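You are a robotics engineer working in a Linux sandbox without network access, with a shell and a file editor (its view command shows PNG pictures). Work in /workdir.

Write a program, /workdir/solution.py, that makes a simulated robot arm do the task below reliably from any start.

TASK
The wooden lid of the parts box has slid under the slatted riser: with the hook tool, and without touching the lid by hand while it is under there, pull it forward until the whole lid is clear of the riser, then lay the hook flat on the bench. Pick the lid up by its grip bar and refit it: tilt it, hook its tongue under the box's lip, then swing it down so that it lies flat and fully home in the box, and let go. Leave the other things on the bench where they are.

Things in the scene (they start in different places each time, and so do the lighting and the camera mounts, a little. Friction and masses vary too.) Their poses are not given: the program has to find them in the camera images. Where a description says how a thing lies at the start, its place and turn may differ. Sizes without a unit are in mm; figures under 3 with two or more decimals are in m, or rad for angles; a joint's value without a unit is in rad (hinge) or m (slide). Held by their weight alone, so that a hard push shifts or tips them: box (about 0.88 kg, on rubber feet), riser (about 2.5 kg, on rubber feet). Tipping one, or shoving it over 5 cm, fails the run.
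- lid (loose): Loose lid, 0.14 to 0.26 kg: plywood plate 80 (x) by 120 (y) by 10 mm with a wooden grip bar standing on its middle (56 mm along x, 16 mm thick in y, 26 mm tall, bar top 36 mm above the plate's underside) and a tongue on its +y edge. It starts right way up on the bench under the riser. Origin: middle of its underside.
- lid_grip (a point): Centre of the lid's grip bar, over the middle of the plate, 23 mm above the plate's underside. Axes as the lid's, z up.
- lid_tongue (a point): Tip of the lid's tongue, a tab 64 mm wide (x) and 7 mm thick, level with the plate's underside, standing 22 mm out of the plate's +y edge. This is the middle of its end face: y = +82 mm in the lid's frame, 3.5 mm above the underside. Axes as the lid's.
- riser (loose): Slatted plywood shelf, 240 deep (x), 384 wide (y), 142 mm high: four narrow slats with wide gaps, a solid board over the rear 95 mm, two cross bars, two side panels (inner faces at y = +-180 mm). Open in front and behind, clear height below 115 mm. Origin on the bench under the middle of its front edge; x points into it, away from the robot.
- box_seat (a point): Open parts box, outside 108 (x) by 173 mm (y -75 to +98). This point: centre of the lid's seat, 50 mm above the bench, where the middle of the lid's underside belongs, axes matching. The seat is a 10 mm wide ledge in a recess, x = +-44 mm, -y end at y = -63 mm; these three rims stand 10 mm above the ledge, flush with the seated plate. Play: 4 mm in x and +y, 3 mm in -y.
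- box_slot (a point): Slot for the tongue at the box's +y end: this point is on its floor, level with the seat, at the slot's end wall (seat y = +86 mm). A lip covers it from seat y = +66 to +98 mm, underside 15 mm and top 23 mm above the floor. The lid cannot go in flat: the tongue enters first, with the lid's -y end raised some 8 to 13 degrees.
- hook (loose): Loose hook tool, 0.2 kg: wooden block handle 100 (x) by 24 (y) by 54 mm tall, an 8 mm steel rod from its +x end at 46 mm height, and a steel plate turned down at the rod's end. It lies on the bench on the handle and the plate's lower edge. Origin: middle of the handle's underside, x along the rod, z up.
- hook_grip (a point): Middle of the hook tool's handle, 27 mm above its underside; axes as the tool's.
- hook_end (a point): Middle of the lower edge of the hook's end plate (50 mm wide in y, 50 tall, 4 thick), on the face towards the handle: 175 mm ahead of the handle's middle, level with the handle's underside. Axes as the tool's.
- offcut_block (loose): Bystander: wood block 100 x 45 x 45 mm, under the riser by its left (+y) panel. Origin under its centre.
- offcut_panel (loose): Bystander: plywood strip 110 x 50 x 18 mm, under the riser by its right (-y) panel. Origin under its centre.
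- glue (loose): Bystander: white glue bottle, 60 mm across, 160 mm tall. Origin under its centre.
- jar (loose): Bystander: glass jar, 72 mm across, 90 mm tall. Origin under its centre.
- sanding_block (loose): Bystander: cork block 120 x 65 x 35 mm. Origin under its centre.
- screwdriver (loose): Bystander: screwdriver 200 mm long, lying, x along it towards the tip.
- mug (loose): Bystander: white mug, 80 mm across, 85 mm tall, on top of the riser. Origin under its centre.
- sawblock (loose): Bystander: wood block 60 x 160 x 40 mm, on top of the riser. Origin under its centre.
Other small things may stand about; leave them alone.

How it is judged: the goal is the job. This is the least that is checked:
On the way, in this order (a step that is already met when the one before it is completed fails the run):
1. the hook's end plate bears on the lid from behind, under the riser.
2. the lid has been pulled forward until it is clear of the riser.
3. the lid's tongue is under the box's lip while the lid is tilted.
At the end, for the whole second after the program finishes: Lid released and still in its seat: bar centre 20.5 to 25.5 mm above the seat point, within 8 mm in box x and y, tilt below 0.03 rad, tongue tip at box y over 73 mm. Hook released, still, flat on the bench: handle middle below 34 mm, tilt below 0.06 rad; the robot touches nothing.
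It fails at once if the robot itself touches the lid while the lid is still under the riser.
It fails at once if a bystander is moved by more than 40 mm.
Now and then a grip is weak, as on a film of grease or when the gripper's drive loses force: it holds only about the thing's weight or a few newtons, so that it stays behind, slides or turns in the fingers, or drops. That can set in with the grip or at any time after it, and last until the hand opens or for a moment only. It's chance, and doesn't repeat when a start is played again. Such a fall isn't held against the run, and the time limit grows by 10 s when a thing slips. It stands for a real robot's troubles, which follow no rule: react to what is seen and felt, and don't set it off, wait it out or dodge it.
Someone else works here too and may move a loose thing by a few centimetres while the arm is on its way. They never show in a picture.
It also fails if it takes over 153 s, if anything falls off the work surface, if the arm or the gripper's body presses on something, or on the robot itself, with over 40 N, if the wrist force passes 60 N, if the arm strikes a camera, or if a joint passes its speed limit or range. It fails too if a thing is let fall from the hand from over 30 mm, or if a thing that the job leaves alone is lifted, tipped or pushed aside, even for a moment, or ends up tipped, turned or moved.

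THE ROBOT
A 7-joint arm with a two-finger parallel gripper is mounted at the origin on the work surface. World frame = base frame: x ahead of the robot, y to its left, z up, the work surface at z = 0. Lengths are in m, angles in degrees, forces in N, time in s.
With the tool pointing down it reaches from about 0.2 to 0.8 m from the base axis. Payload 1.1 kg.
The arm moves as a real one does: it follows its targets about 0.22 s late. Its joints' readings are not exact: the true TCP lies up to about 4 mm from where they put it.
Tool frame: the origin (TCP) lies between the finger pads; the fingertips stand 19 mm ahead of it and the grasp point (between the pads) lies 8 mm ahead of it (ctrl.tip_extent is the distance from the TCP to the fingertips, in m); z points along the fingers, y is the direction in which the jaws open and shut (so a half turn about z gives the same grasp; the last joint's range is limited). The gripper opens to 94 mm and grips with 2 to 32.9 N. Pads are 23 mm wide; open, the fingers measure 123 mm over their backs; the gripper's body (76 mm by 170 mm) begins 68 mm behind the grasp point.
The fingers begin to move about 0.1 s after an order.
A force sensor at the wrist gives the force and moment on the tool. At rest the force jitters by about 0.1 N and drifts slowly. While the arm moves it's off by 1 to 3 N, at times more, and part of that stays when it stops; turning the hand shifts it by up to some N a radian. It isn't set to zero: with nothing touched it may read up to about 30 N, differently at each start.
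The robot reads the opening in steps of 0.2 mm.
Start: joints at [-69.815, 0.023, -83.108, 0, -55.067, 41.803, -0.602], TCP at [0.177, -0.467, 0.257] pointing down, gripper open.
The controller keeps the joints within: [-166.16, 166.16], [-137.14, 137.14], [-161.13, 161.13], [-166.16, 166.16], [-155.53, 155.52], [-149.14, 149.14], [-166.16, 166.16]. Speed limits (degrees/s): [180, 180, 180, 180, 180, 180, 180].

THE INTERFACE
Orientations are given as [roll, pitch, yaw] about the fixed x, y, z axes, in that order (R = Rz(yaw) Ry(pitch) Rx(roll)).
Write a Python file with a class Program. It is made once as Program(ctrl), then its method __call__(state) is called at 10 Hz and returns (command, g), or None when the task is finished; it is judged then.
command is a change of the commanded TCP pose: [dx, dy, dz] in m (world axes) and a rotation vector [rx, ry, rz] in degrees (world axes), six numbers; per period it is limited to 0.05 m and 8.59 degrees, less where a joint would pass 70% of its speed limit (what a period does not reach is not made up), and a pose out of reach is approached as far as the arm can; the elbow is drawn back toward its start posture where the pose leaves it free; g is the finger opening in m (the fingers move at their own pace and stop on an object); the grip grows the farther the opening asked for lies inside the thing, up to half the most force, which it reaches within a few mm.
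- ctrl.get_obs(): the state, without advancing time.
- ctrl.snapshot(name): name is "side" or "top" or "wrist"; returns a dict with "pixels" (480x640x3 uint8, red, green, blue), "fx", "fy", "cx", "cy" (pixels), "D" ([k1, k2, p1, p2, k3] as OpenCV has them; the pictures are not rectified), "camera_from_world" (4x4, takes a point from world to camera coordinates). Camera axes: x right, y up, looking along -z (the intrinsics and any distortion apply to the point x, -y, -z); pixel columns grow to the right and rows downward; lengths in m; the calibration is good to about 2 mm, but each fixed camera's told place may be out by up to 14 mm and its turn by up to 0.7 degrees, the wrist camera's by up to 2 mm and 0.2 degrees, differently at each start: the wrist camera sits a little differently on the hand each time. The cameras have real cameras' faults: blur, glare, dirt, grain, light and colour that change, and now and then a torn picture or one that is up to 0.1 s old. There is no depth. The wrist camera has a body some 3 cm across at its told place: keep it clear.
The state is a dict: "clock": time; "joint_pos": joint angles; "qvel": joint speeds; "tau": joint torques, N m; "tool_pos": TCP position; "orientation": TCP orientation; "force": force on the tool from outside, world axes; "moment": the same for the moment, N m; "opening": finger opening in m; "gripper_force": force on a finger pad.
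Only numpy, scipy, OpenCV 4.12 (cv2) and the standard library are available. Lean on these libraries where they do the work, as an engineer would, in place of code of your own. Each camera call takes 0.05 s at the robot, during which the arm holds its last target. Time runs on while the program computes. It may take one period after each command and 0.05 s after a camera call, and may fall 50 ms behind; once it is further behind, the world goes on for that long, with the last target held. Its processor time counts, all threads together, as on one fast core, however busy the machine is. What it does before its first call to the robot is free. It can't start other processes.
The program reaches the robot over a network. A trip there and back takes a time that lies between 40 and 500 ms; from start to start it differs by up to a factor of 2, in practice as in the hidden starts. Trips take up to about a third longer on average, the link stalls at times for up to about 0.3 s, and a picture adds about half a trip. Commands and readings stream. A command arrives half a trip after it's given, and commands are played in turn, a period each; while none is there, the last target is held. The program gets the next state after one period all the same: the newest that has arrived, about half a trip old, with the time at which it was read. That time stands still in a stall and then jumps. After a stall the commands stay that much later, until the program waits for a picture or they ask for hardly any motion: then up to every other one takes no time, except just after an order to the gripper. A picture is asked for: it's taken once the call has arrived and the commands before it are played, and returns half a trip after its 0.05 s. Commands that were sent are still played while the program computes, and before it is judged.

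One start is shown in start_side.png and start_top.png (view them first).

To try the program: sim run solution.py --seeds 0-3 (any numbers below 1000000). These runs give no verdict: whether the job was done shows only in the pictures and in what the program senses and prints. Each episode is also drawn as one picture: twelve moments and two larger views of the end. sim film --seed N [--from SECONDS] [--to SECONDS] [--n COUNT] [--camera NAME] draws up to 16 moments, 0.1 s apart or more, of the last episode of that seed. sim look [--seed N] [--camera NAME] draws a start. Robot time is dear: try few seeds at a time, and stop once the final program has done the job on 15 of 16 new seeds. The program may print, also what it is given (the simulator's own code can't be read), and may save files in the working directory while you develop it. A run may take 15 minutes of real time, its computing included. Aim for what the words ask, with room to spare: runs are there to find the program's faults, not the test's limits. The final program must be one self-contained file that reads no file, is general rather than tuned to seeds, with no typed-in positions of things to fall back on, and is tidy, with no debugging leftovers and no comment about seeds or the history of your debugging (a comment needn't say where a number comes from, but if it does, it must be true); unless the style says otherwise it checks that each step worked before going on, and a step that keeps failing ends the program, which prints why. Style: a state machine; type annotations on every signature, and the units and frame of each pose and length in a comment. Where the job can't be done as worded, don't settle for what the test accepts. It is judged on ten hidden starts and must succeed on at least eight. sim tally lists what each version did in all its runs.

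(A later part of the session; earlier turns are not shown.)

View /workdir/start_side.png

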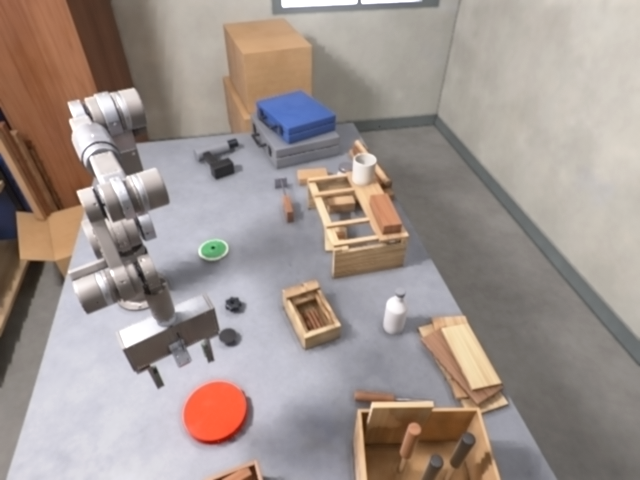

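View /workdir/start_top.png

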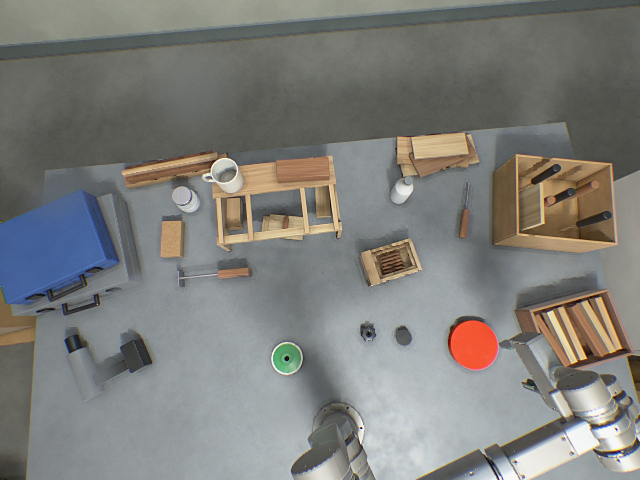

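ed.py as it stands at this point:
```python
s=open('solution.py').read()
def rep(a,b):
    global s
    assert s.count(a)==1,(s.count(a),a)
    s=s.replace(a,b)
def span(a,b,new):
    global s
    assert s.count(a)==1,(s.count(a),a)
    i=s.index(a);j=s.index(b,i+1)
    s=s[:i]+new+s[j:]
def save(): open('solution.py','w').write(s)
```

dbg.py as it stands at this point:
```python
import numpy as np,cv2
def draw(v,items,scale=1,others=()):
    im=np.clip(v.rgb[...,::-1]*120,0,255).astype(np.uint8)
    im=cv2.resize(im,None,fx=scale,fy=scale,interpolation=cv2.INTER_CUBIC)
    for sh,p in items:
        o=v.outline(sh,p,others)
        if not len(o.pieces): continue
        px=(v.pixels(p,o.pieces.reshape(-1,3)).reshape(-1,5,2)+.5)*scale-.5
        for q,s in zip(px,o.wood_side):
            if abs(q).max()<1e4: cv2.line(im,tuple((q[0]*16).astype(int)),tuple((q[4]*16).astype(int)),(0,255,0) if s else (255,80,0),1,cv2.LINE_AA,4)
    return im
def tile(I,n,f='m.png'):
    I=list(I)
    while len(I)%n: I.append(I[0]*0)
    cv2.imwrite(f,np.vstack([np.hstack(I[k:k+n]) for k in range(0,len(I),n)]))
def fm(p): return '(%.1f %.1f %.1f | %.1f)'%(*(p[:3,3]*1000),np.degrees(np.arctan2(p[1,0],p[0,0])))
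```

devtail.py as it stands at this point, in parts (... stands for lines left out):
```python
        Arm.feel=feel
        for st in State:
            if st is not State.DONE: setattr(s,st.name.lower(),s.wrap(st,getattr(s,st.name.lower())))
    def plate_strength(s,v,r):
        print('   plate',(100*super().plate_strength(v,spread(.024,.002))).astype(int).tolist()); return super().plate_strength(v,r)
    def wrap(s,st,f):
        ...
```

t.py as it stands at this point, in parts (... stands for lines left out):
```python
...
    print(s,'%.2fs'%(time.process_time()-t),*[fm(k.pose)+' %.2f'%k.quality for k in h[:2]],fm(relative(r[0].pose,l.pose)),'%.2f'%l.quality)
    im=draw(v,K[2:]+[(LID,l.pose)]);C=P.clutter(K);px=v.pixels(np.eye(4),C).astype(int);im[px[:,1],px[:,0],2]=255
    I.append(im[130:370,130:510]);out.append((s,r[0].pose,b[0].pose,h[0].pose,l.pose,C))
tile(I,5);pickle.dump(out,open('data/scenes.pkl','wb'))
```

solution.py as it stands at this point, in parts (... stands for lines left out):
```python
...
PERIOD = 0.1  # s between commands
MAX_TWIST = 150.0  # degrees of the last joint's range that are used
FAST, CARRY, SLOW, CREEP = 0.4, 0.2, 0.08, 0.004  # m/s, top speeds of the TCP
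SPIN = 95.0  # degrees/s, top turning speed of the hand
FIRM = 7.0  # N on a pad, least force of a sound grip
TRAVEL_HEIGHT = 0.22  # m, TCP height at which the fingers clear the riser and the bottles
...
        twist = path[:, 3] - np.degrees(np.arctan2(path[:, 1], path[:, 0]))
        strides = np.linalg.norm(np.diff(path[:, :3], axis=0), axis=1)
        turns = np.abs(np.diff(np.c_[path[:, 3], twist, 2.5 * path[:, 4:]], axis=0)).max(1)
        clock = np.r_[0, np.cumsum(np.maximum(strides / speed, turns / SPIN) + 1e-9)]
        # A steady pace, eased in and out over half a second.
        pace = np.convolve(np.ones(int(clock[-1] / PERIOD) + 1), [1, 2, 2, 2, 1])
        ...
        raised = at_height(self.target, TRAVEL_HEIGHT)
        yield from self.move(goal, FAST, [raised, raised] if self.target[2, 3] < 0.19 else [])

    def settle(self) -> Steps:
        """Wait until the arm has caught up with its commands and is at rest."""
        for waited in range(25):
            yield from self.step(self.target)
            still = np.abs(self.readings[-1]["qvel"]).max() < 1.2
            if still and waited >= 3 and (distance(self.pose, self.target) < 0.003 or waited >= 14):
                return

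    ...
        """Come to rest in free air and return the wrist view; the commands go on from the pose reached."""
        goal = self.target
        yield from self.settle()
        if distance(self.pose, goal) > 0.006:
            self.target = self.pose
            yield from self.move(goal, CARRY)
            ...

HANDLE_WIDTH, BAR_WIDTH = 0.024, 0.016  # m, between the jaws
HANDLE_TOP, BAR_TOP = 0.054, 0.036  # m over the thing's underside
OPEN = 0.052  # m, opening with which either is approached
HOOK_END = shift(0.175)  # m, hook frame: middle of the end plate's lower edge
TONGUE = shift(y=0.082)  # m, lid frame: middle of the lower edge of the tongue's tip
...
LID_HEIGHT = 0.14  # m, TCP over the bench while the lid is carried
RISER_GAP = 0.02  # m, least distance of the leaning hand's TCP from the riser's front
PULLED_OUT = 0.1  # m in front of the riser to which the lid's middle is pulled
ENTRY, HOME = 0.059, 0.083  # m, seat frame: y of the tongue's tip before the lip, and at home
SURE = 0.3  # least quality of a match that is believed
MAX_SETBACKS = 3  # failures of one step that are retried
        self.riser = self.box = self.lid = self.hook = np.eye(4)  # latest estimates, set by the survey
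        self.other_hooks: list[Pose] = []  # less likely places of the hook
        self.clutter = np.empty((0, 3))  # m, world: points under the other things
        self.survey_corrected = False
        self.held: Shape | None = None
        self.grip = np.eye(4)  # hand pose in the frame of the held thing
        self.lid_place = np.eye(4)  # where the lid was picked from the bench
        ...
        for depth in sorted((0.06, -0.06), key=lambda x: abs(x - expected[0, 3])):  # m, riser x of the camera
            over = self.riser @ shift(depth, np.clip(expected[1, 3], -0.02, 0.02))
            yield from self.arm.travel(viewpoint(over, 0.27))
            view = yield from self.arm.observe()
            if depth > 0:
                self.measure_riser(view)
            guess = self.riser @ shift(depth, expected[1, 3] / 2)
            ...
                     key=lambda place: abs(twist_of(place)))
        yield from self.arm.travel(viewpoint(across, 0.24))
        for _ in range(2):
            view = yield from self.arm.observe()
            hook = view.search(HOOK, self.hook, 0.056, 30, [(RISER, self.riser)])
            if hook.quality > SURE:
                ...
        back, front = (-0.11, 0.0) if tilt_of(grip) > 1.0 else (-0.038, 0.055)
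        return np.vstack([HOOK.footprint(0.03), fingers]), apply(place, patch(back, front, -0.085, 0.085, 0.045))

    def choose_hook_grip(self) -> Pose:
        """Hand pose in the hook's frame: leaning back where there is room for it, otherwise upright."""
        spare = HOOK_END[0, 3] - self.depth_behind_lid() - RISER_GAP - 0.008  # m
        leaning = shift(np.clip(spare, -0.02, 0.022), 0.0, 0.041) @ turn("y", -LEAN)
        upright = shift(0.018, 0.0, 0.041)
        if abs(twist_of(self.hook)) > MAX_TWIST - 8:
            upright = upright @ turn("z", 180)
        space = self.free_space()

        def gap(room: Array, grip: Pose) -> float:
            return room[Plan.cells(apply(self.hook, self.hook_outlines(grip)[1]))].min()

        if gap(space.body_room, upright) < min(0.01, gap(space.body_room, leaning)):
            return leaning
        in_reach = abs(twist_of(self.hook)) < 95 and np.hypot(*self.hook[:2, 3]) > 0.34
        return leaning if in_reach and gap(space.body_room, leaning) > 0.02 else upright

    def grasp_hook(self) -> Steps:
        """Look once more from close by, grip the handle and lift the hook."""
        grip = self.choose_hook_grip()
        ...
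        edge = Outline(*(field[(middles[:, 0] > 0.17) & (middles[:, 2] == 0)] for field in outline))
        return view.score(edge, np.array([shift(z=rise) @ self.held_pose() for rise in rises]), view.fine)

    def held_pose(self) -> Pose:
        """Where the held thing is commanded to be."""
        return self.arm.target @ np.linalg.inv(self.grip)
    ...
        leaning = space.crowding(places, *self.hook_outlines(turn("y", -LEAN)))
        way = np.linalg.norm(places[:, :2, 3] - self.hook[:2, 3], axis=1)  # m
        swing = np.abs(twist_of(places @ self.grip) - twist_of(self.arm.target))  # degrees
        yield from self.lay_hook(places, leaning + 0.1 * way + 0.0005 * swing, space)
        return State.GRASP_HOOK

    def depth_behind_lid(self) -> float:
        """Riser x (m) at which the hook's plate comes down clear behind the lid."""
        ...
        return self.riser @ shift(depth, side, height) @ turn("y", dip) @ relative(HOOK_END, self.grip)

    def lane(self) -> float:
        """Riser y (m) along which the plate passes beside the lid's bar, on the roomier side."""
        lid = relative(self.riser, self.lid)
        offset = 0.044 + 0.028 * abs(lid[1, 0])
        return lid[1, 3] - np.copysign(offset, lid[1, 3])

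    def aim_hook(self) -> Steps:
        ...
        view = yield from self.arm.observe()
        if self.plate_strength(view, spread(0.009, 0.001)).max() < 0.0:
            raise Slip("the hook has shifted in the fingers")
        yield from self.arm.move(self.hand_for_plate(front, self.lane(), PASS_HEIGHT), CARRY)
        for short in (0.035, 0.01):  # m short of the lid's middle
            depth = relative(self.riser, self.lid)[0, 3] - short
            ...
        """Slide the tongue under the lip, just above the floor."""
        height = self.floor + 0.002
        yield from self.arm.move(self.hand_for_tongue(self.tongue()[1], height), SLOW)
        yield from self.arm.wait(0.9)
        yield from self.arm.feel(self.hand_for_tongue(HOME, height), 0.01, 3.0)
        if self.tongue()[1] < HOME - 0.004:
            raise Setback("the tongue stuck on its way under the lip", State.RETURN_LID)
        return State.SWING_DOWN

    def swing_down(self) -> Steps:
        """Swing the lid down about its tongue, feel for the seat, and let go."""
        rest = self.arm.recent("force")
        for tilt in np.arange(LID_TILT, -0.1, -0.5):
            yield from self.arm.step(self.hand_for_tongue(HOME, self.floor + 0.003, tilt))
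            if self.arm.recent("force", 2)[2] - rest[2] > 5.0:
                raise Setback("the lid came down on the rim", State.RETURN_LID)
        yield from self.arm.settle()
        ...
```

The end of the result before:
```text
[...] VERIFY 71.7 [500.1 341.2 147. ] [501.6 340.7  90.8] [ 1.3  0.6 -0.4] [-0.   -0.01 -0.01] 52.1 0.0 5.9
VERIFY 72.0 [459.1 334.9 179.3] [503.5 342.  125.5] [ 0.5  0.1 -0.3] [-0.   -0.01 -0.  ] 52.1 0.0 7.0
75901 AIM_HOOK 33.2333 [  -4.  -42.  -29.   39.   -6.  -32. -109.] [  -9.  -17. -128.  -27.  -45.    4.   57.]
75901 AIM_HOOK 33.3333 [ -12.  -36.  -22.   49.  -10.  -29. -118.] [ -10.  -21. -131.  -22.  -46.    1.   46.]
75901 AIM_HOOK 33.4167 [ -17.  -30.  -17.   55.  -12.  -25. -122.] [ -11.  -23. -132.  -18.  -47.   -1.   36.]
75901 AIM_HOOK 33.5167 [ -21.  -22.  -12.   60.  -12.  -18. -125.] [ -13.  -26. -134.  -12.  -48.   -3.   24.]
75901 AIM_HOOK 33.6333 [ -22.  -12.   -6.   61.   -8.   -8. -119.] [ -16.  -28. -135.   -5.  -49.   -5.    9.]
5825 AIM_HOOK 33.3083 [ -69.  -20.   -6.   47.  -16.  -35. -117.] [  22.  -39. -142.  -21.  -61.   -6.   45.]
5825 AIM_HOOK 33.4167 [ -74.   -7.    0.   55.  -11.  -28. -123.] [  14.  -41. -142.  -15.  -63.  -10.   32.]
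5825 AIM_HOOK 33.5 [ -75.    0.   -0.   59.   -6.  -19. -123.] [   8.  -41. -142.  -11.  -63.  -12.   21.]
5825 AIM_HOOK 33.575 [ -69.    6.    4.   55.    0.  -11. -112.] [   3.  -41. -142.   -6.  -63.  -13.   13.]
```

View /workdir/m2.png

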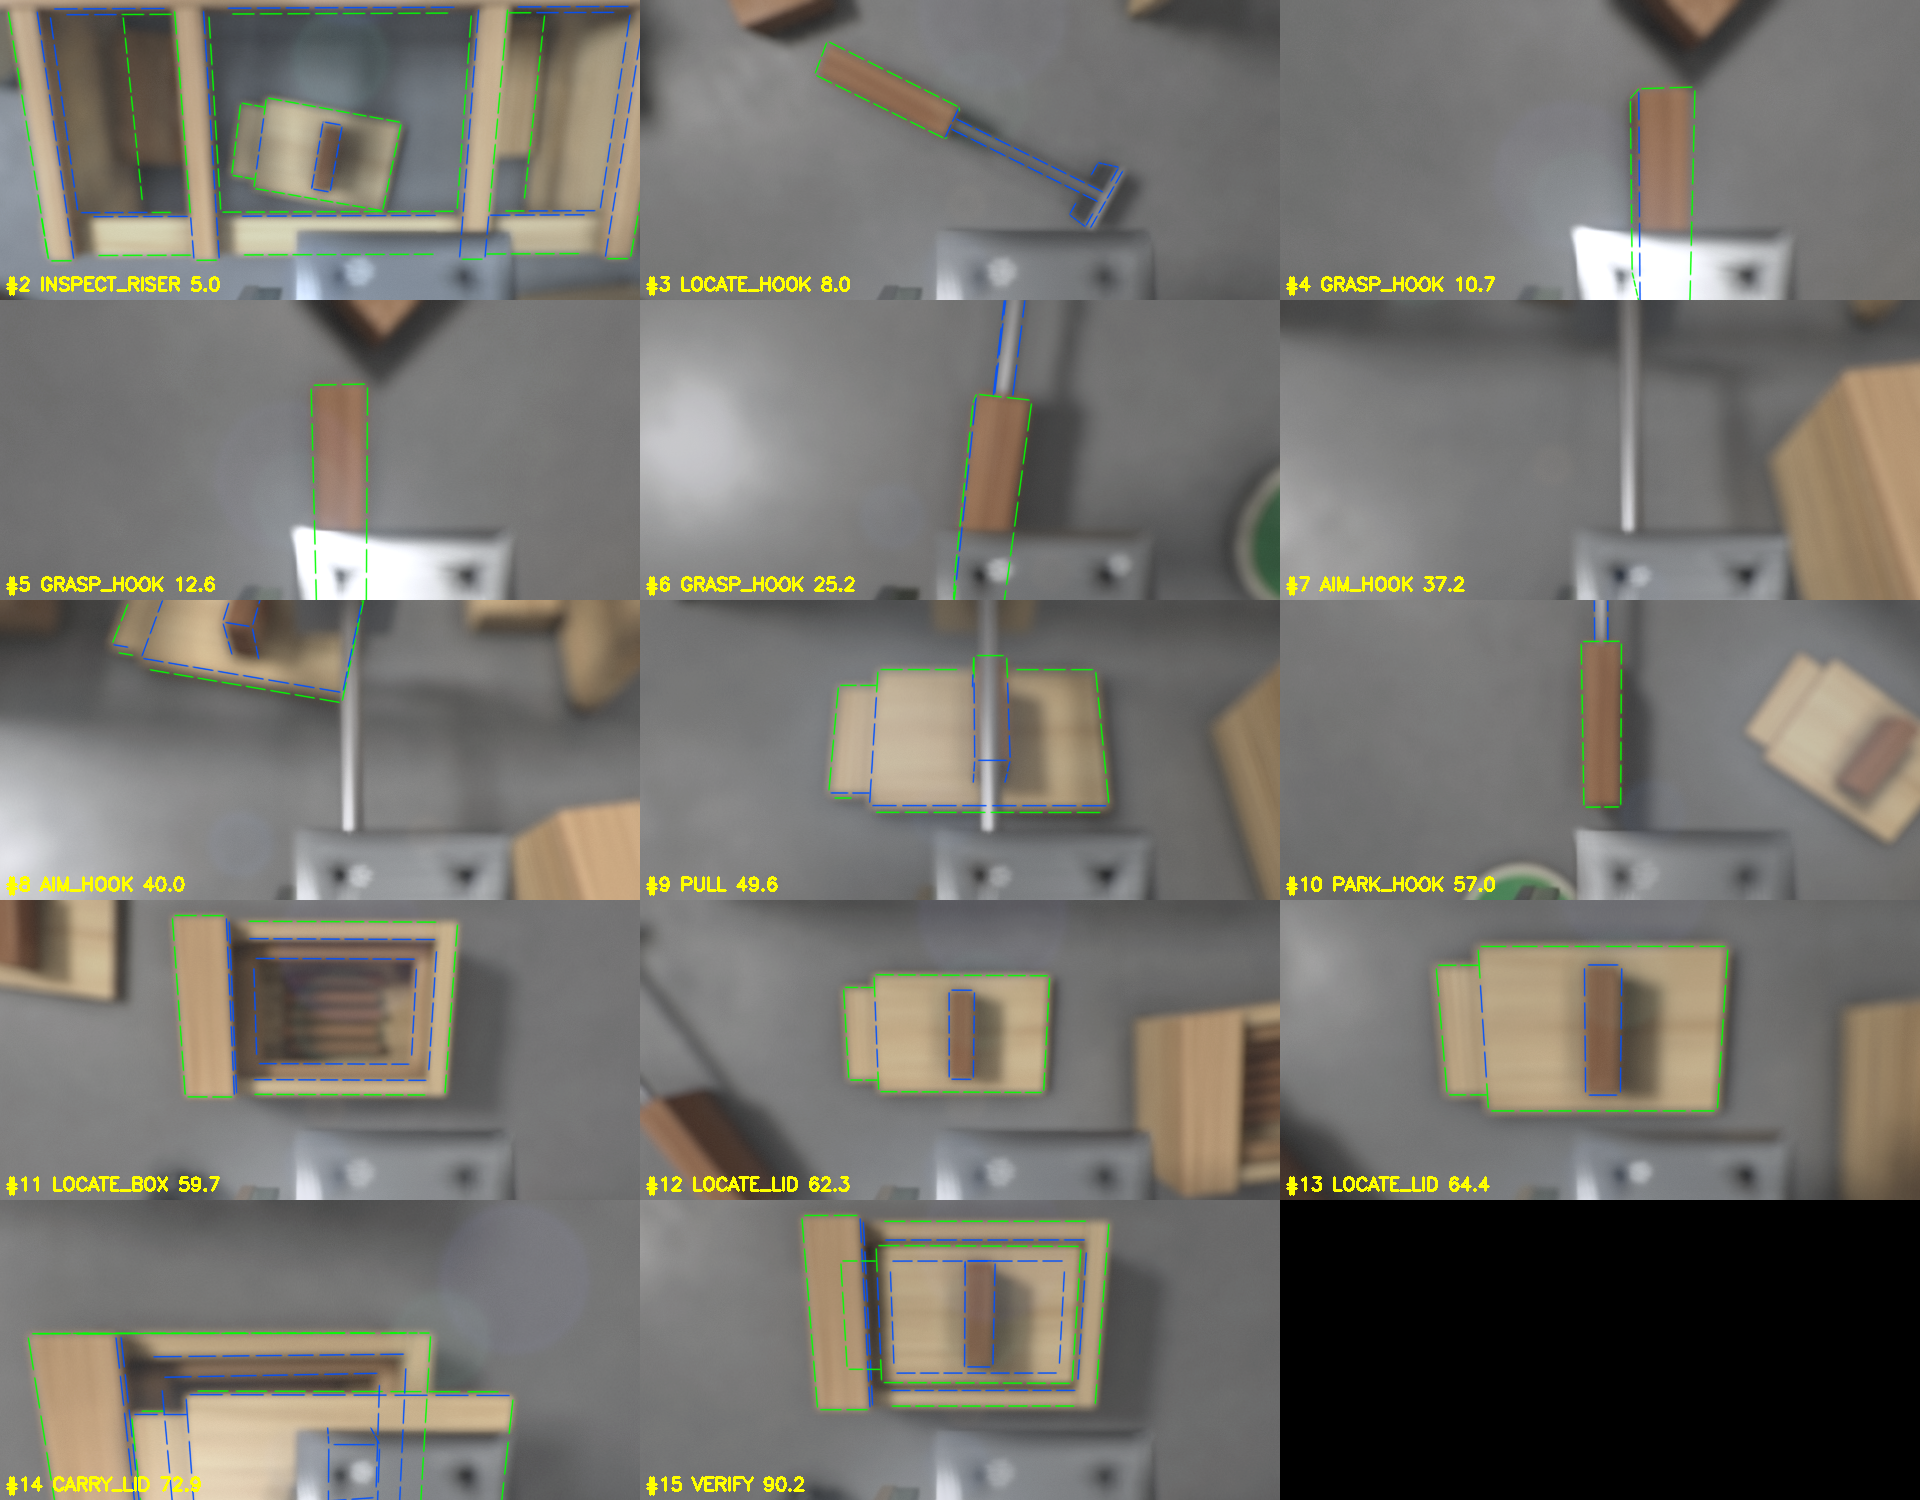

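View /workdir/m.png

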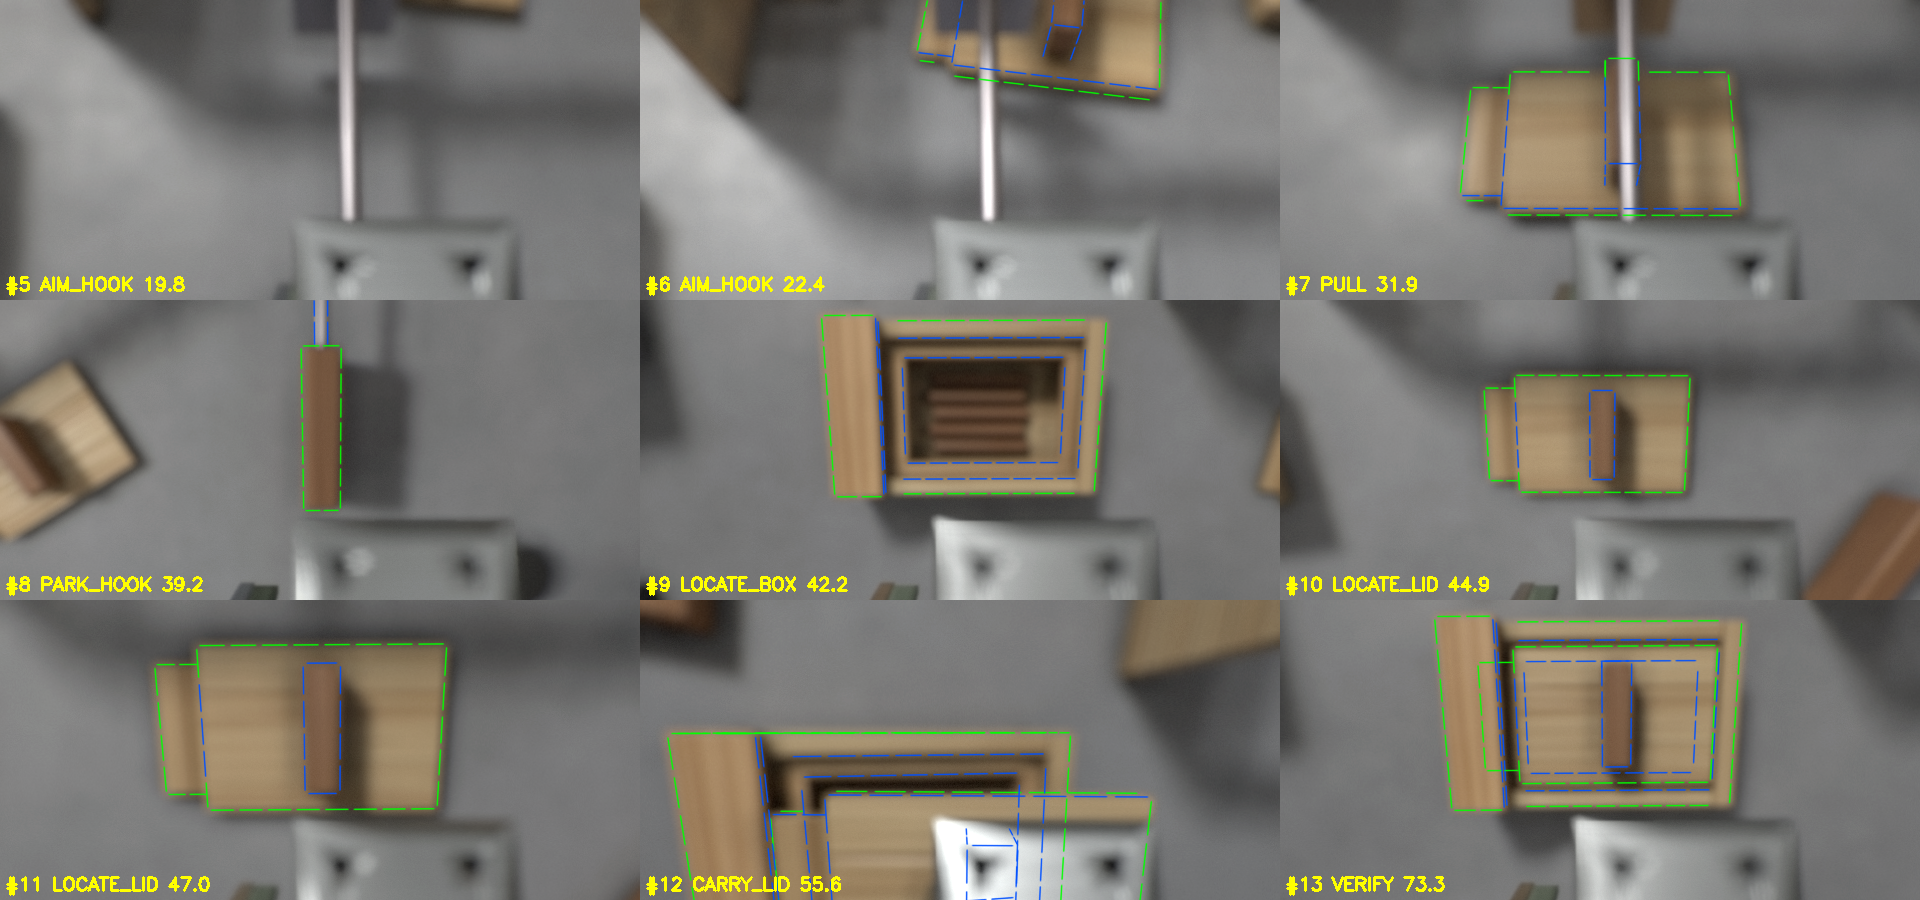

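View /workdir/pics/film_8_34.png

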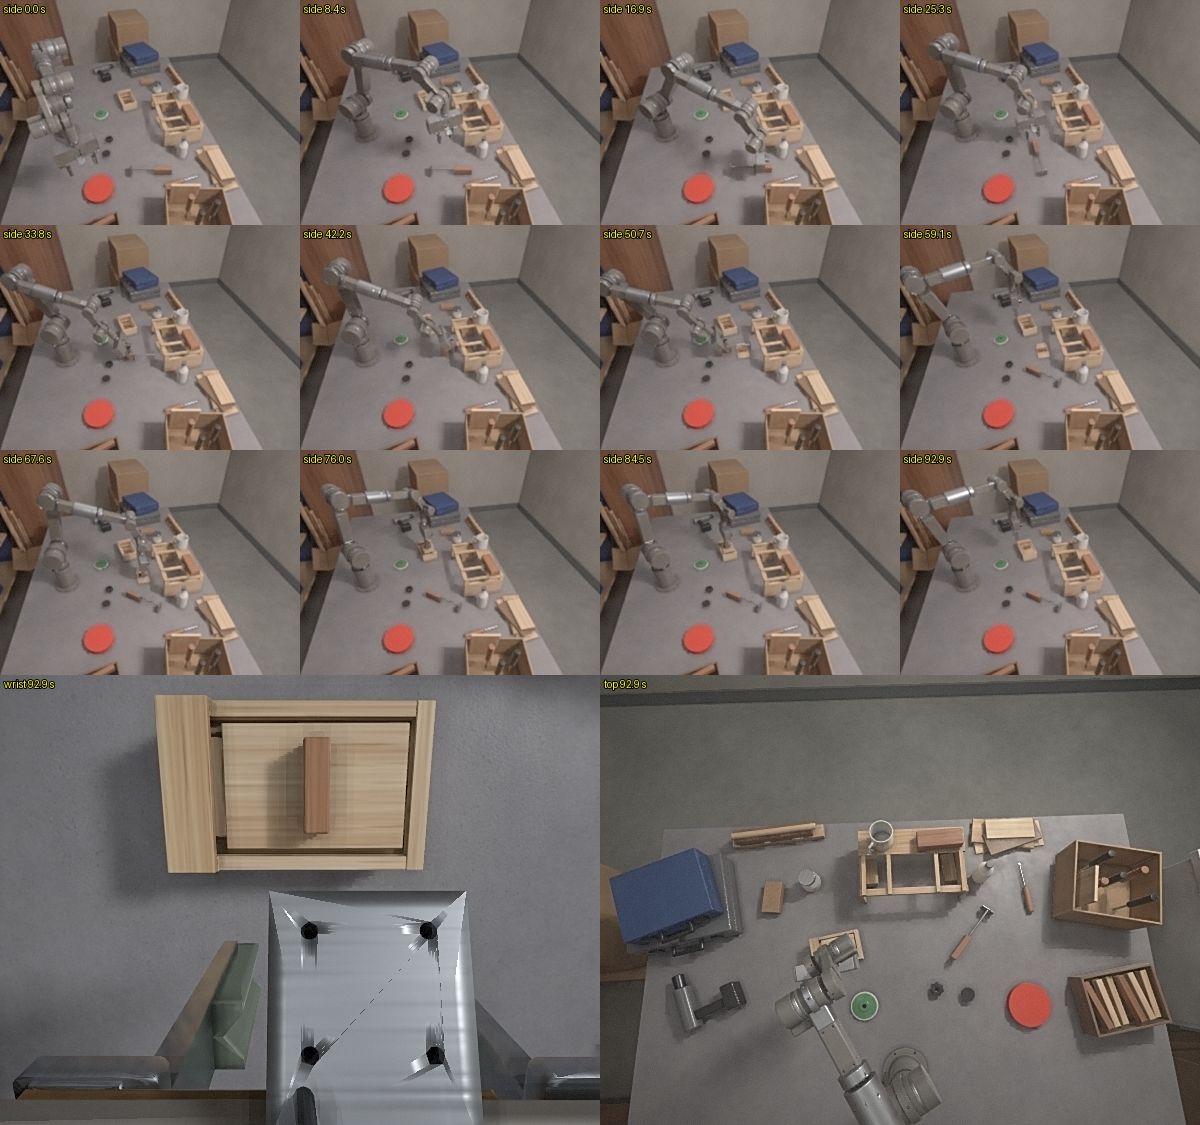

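```bash
cd /workdir; python3 - <<'E'
from ed import *
rep("SPIN = 95.0  # degrees/s, top turning speed of the hand","SPIN, CARRY_SPIN = 80.0, 55.0  # degrees/s, top turning speeds of the empty and the loaded hand")
rep("        clock = np.r_[0, np.cumsum(np.maximum(strides / speed, turns / SPIN) + 1e-9)]","        spin = SPIN if self.jaws > 0 else CARRY_SPIN\n        clock = np.r_[0, np.cumsum(np.maximum(strides / speed, turns / spin) + 1e-9)]")
rep('''    def settle(self) -> Steps:
        """Wait until the arm has caught up with its commands and is at rest."""''','''    def settle(self, within: float = 0.003) -> Steps:
        """Wait until the arm is at rest within that distance (m) of its target, or stays short of it."""''')
rep("self.target) < 0.003 or waited","self.target) < within or waited")
rep("        if distance(self.pose, goal) > 0.006:","        if distance(self.pose, goal) > 0.006 or abs(yaw_of(relative(goal, self.pose))) > 3:")
rep("        yield from self.arm.wait(0.9)\n","        yield from self.arm.settle(0.001)\n        yield from self.arm.wait(0.2)\n")
rep("self.hand_for_tongue(HOME, height), 0.01, 3.0)\n        if self.tongue()[1] < HOME - 0.004:","self.hand_for_tongue(HOOKED, height), 0.01, 3.5)\n        if self.tongue()[1] < HOOKED - 0.002:")
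rep("ENTRY, HOME = 0.059, 0.083  # m, seat frame: y of the tongue's tip before the lip, and at home","ENTRY, HOOKED, HOME = 0.059, 0.078, 0.083  # m, seat y of the tongue's tip: before the lip, under it, home")
span("        for tilt in np.arange(LID_TILT","            if self.arm.recent(\"force\", 2)",'''        tilts = np.interp(np.arange(31), [0, 4, 10, 30], [LID_TILT, LID_TILT - 0.6, LID_TILT - 2.2, 0.0])
        for tilt in tilts:
            # The arm jerks as it starts to turn, so the tongue nears the end wall only after that.
            y = np.interp(tilt, [6.0, LID_TILT - 1.0], [HOME, HOOKED])
            yield from self.arm.step(self.hand_for_tongue(y, self.floor + 0.0025, tilt))
''')
rep('"""Swing the lid down about its tongue, feel','"""Swing the lid down as the tongue goes home, feel')
span("    def choose_hook_grip","    def grasp_hook",'''    def choose_hook_grip(self) -> Pose:
        """Hand pose in the hook's frame: leaning back where there is room for it, otherwise upright."""
        space = self.free_space()

        def gap(room: Array, grip: Pose) -> float:
            return min(room[Plan.cells(apply(self.hook, self.hook_outlines(grip)[1]))].min(), 0.025)

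        spare = HOOK_END[0, 3] - self.depth_behind_lid() - RISER_GAP - 0.008  # m
        leaning = shift(np.clip(spare, -0.02, 0.022), 0.0, HANDLE_GRIP) @ turn("y", -LEAN)
        facing = turn("z", 180 if abs(twist_of(self.hook)) > MAX_TWIST - 15 else 0)
        upright = max((shift(x, 0.0, HANDLE_GRIP) @ facing for x in (0.015, 0.0, 0.03, -0.015)),
                      key=lambda grip: 3 * gap(space.body_room, grip) + gap(space.load_room, grip))
        at_opening = np.all(np.abs(relative(self.riser, self.hook @ HOOK_END)[:2, 3] - [0.05, 0]) < [0.1, 0.15])
        in_reach = abs(twist_of(self.hook)) < 90 and np.hypot(*self.hook[:2, 3]) > 0.33
        roomy = gap(space.body_room, leaning) > 0.02 and gap(space.load_room, leaning) > 0.005
        return leaning if in_reach and (roomy or at_opening or self.hook_turned) else upright

''')
rep("OPEN = 0.052","HANDLE_GRIP = 0.041  # m, TCP over the handle's underside\nOPEN = 0.052")
rep("        self.survey_corrected = False\n","        self.survey_corrected = False  # whether the top camera's error has been taken out\n        self.hook_turned = False  # whether the hook has been laid out for the leaning hand\n")
rep("0.0005 * swing, space)\n","0.0005 * swing, space)\n        self.hook_turned = True\n")
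span("        at_opening = np.all","        in_reach","        seen = relative(self.riser, self.hook)\n        at_opening = abs(seen[1, 3]) < 0.1 and abs(yaw_of(seen)) < 25\n")
span("    def plate_strength","    def held_pose",'''    def check_hook_is_level(self) -> Steps:
        """Raise Slip unless the hook sits in the hand as gripped: by sight, or failing that by touch."""
        view = yield from self.arm.observe()
        outline = view.outline(HOOK, self.held_pose(), ())
        middles = outline.pieces[:, 2]
        plate_foot = Outline(*(field[(middles[:, 0] > 0.17) & (middles[:, 2] < 0.01)] for field in outline))
        allowed = np.array([shift(z=rise) @ self.held_pose() @ shift(y=aside)
                            for rise in spread(0.006, 0.001) for aside in spread(0.004, 0.001)])
        if view.score(plate_foot, allowed, view.fine).max() > SURE:
            return
        carried, lying = self.arm.target, on_bench(self.held_pose()) @ self.grip
        contact = yield from self.arm.feel(shift(z=-0.003) @ lying, 2 * CREEP, 1.5)
        if contact is None or distance(contact, lying) > 0.005:
            raise Slip("the hook has shifted in the fingers")
        yield from self.arm.move(carried, SLOW)

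''')
span('''        view = yield from self.arm.observe()
        if self.plate_strength''','''        yield from self.arm.move(self.hand_for_plate(front, self.lane(), PASS''',"        yield from self.check_hook_is_level()\n")
rep("on the roomier side.","if it can on the side far from the box.")
rep('''        offset = 0.044 + 0.028 * abs(lid[1, 0])
        return lid[1, 3] - np.copysign(offset, lid[1, 3])''','''        offset = np.copysign(0.044 + 0.028 * abs(lid[1, 0]), -relative(self.riser, self.box)[1, 3])
        return lid[1, 3] + offset if abs(lid[1, 3] + offset) < 0.065 else lid[1, 3] - offset''')
save()
d=open('devtail.py').read()
i=d.index("    def plate_strength");j=d.index("    def wrap")
open('devtail.py','w').write(d[:i]+d[j:])
E
cat > tplan.py <<'E'
from solution import *
import solution as S,pickle
from dbg import *
def st(p,t): return dict(clock=t,tool_pos=p[:3,3],orientation=Rotation.from_matrix((p@turn('y',180))[:3,:3]).as_euler('xyz',degrees=True),qvel=np.zeros(7),force=np.zeros(3),opening=.05,gripper_force=16)
class C:
    tip_extent=.019
    def get_obs(s): return st(shift(.3,0,.2),0)
    def snapshot(s,n): raise StopAsyncIteration
I=[]
for s,r,b,h,l,Cl in pickle.load(open('data/scenes.pkl','rb')):
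    P=Program(C());P.riser,P.box,P.hook,P.lid,P.clutter=r,b,h,l,Cl
    im=np.full((270,480,3),255,np.uint8)
    def dot(p,c,k=1):
        for x,y,_ in p: cv2.circle(im,(int(240-y*400),int(340-x*400)),k,c,-1)
    dot(Cl,(150,150,150));dot(footprints([(RISER,r),(BOX,b)]),(60,130,180))
    sp=P.free_space();out=[]
    def run(g,c):
        T=[]
        try:
            for _ in g:
                P.arm.sense(st(P.arm.target,P.arm.readings[-1]['clock']+.1))
                if P.arm.jaws==0:T.append(P.held_pose())
        except StopAsyncIteration: pass
        T=np.array(T);lo,bo=P.hook_outlines(P.grip)
        gl=sp.load_room[Plan.cells(apply(T,lo))].min(1)*1e3;gb=sp.body_room[Plan.cells(apply(T,bo))].min(1)*1e3
        out.append('%.1fs load %d/%d/%d body %d/%d |'%(len(T)/10,gl[0],gl.min(),gl[-1],gb[0],gb.min()))
        for t in T[::3]: dot(apply(t,HOOK.footprint(.008)),c,0)
    def take(g): P.grip=g;P.arm.target=shift(z=.02)@P.hook@g;P.arm.jaws=0
    take(P.choose_hook_grip())
    if tilt_of(P.grip)<1:
        run(P.turn_hook(),(0,0,255));take(P.choose_hook_grip());out.append('TURNED tw%d lean%d|'%(twist_of(P.hook),tilt_of(P.grip)))
    run(P.aim_hook(),(255,0,0))
    y=relative(r,l)[1,3];P.lid=r@shift(-.1,y);P.arm.target=P.hand_for_plate(-.048,y,.024);dot(footprints([(LID,P.lid)]),(0,200,255))
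    run(P.park_hook(),(0,160,0))
    print(s,*out);I.append(cv2.putText(im,str(s),(5,260),0,.7,(0,0,0),2))
tile(I,4)
E
OMP_NUM_THREADS=1 python3 tplan.py
```

View /workdir/m.png

```text
1 2.5s load 36/20/20 body 91/91 | 3.1s load 41/36/64 body 132/128 |
2 3.3s load 42/42/63 body 98/98 | TURNED tw-73 lean29| 2.2s load 61/20/20 body 217/102 | 3.1s load 44/36/61 body 57/57 |
3 2.2s load 40/20/20 body 84/84 | 3.1s load 41/36/61 body 155/136 |
4 3.7s load 66/46/56 body 202/107 | TURNED tw-16 lean29| 2.2s load 56/-11/-11 body 126/126 | 3.7s load -8/-8/53 body 182/70 |
5 2.6s load 55/20/20 body 128/107 | 3.1s load 44/36/60 body 159/104 |
6 3.8s load 71/52/84 body 196/127 | TURNED tw45 lean29| 3.0s load 84/20/20 body 156/100 | 3.5s load 44/28/71 body 104/80 |
7 3.8s load 73/41/86 body 167/87 | TURNED tw-55 lean29| 2.5s load 90/20/20 body 80/80 | 3.2s load 41/40/49 body 168/118 |
8 4.3s load 70/70/104 body 64/49 | TURNED tw42 lean29| 2.4s load 105/20/20 body 75/68 | 3.2s load 43/28/68 body 193/109 |
9 2.0s load 70/20/20 body 56/56 | 3.1s load 40/40/74 body 200/148 |
10 3.5s load -14/-14/20 body 102/67 | 3.2s load 41/31/64 body 180/82 |
11 3.6s load 31/19/19 body 211/68 | 3.9s load 44/28/71 body 39/39 |
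12 4.2s load 74/74/102 body 184/79 | TURNED tw43 lean29| 2.7s load 103/20/20 body 72/67 | 3.3s load 40/32/59 body 73/73 |
13 3.1s load 43/20/20 body 98/70 | 3.2s load 14/14/69 body 95/67 |
14 2.8s load 74/20/20 body 234/109 | 3.1s load 42/35/65 body 62/62 |
15 2.4s load 103/19/19 body 117/117 | 3.0s load 43/43/67 body 200/164 |
16 3.7s load 51/17/20 body 210/66 | 3.6s load 41/24/67 body 199/74 |
17 3.4s load 71/71/102 body 52/52 | TURNED tw-60 lean29| 2.3s load 106/20/20 body 84/84 | 3.1s load 44/40/61 body 149/149 |
18 4.1s load 68/68/82 body 144/89 | TURNED tw-52 lean29| 2.5s load 85/20/20 body 91/87 | 3.2s load 44/35/73 body 121/107 |
19 3.5s load 39/39/99 body 52/35 | TURNED tw-57 lean29| 2.3s load 99/20/20 body 83/83 | 3.1s load 43/40/55 body 200/148 |
20 2.8s load 44/8/8 body 121/85 | 4.0s load -19/-29/58 body 99/48 |
21 3.1s load 34/34/108 body 63/55 | TURNED tw52 lean29| 2.5s load 104/20/20 body 73/73 | 3.1s load 43/41/76 body 200/168 |
22 3.2s load 68/19/19 body 143/104 | 3.4s load 41/36/74 body 100/88 |
23 3.3s load 39/19/19 body 143/91 | 3.2s load 41/32/61 body 143/140 |
24 1.9s load 28/-14/-14 body 96/96 | 3.7s load 8/8/64 body 181/65 |
25 2.9s load 66/20/20 body 68/64 | 3.6s load 40/31/60 body 86/76 |
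26 2.7s load 60/20/20 body 104/96 | 3.3s load 42/24/61 body 183/108 |
27 2.5s load 56/56/118 body 108/70 | TURNED tw46 lean29| 2.4s load 119/20/20 body 77/77 | 3.0s load 42/25/60 body 199/124 |
28 2.2s load 63/20/20 body 48/48 | 3.1s load 41/36/66 body 200/100 |
29 2.9s load 65/20/20 body 163/148 | 3.0s load 8/8/77 body 151/151 |
30 2.6s load 77/20/20 body 128/116 | 3.2s load 42/31/69 body 135/100 |
31 3.3s load 51/20/20 body 156/57 | 3.4s load 42/28/70 body 113/80 |
32 2.9s load 49/20/20 body 110/110 | 3.0s load 44/40/72 body 180/132 |
33 2.8s load 66/66/73 body 257/158 | TURNED tw74 lean29| 3.4s load 74/20/20 body 219/104 | 3.2s load 26/26/73 body 111/67 |
34 3.9s load 20/20/93 body 89/39 | TURNED tw-55 lean29| 2.3s load 91/20/20 body 84/84 | 3.1s load 44/24/60 body 100/100 |
35 2.2s load 39/39/87 body 226/174 | TURNED tw53 lean29| 2.8s load 87/20/20 body 218/12 | 3.1s load 44/35/69 body 64/64 |
36 3.1s load 32/20/20 body 76/34 | 2.9s load 42/42/61 body 4/4 |
```

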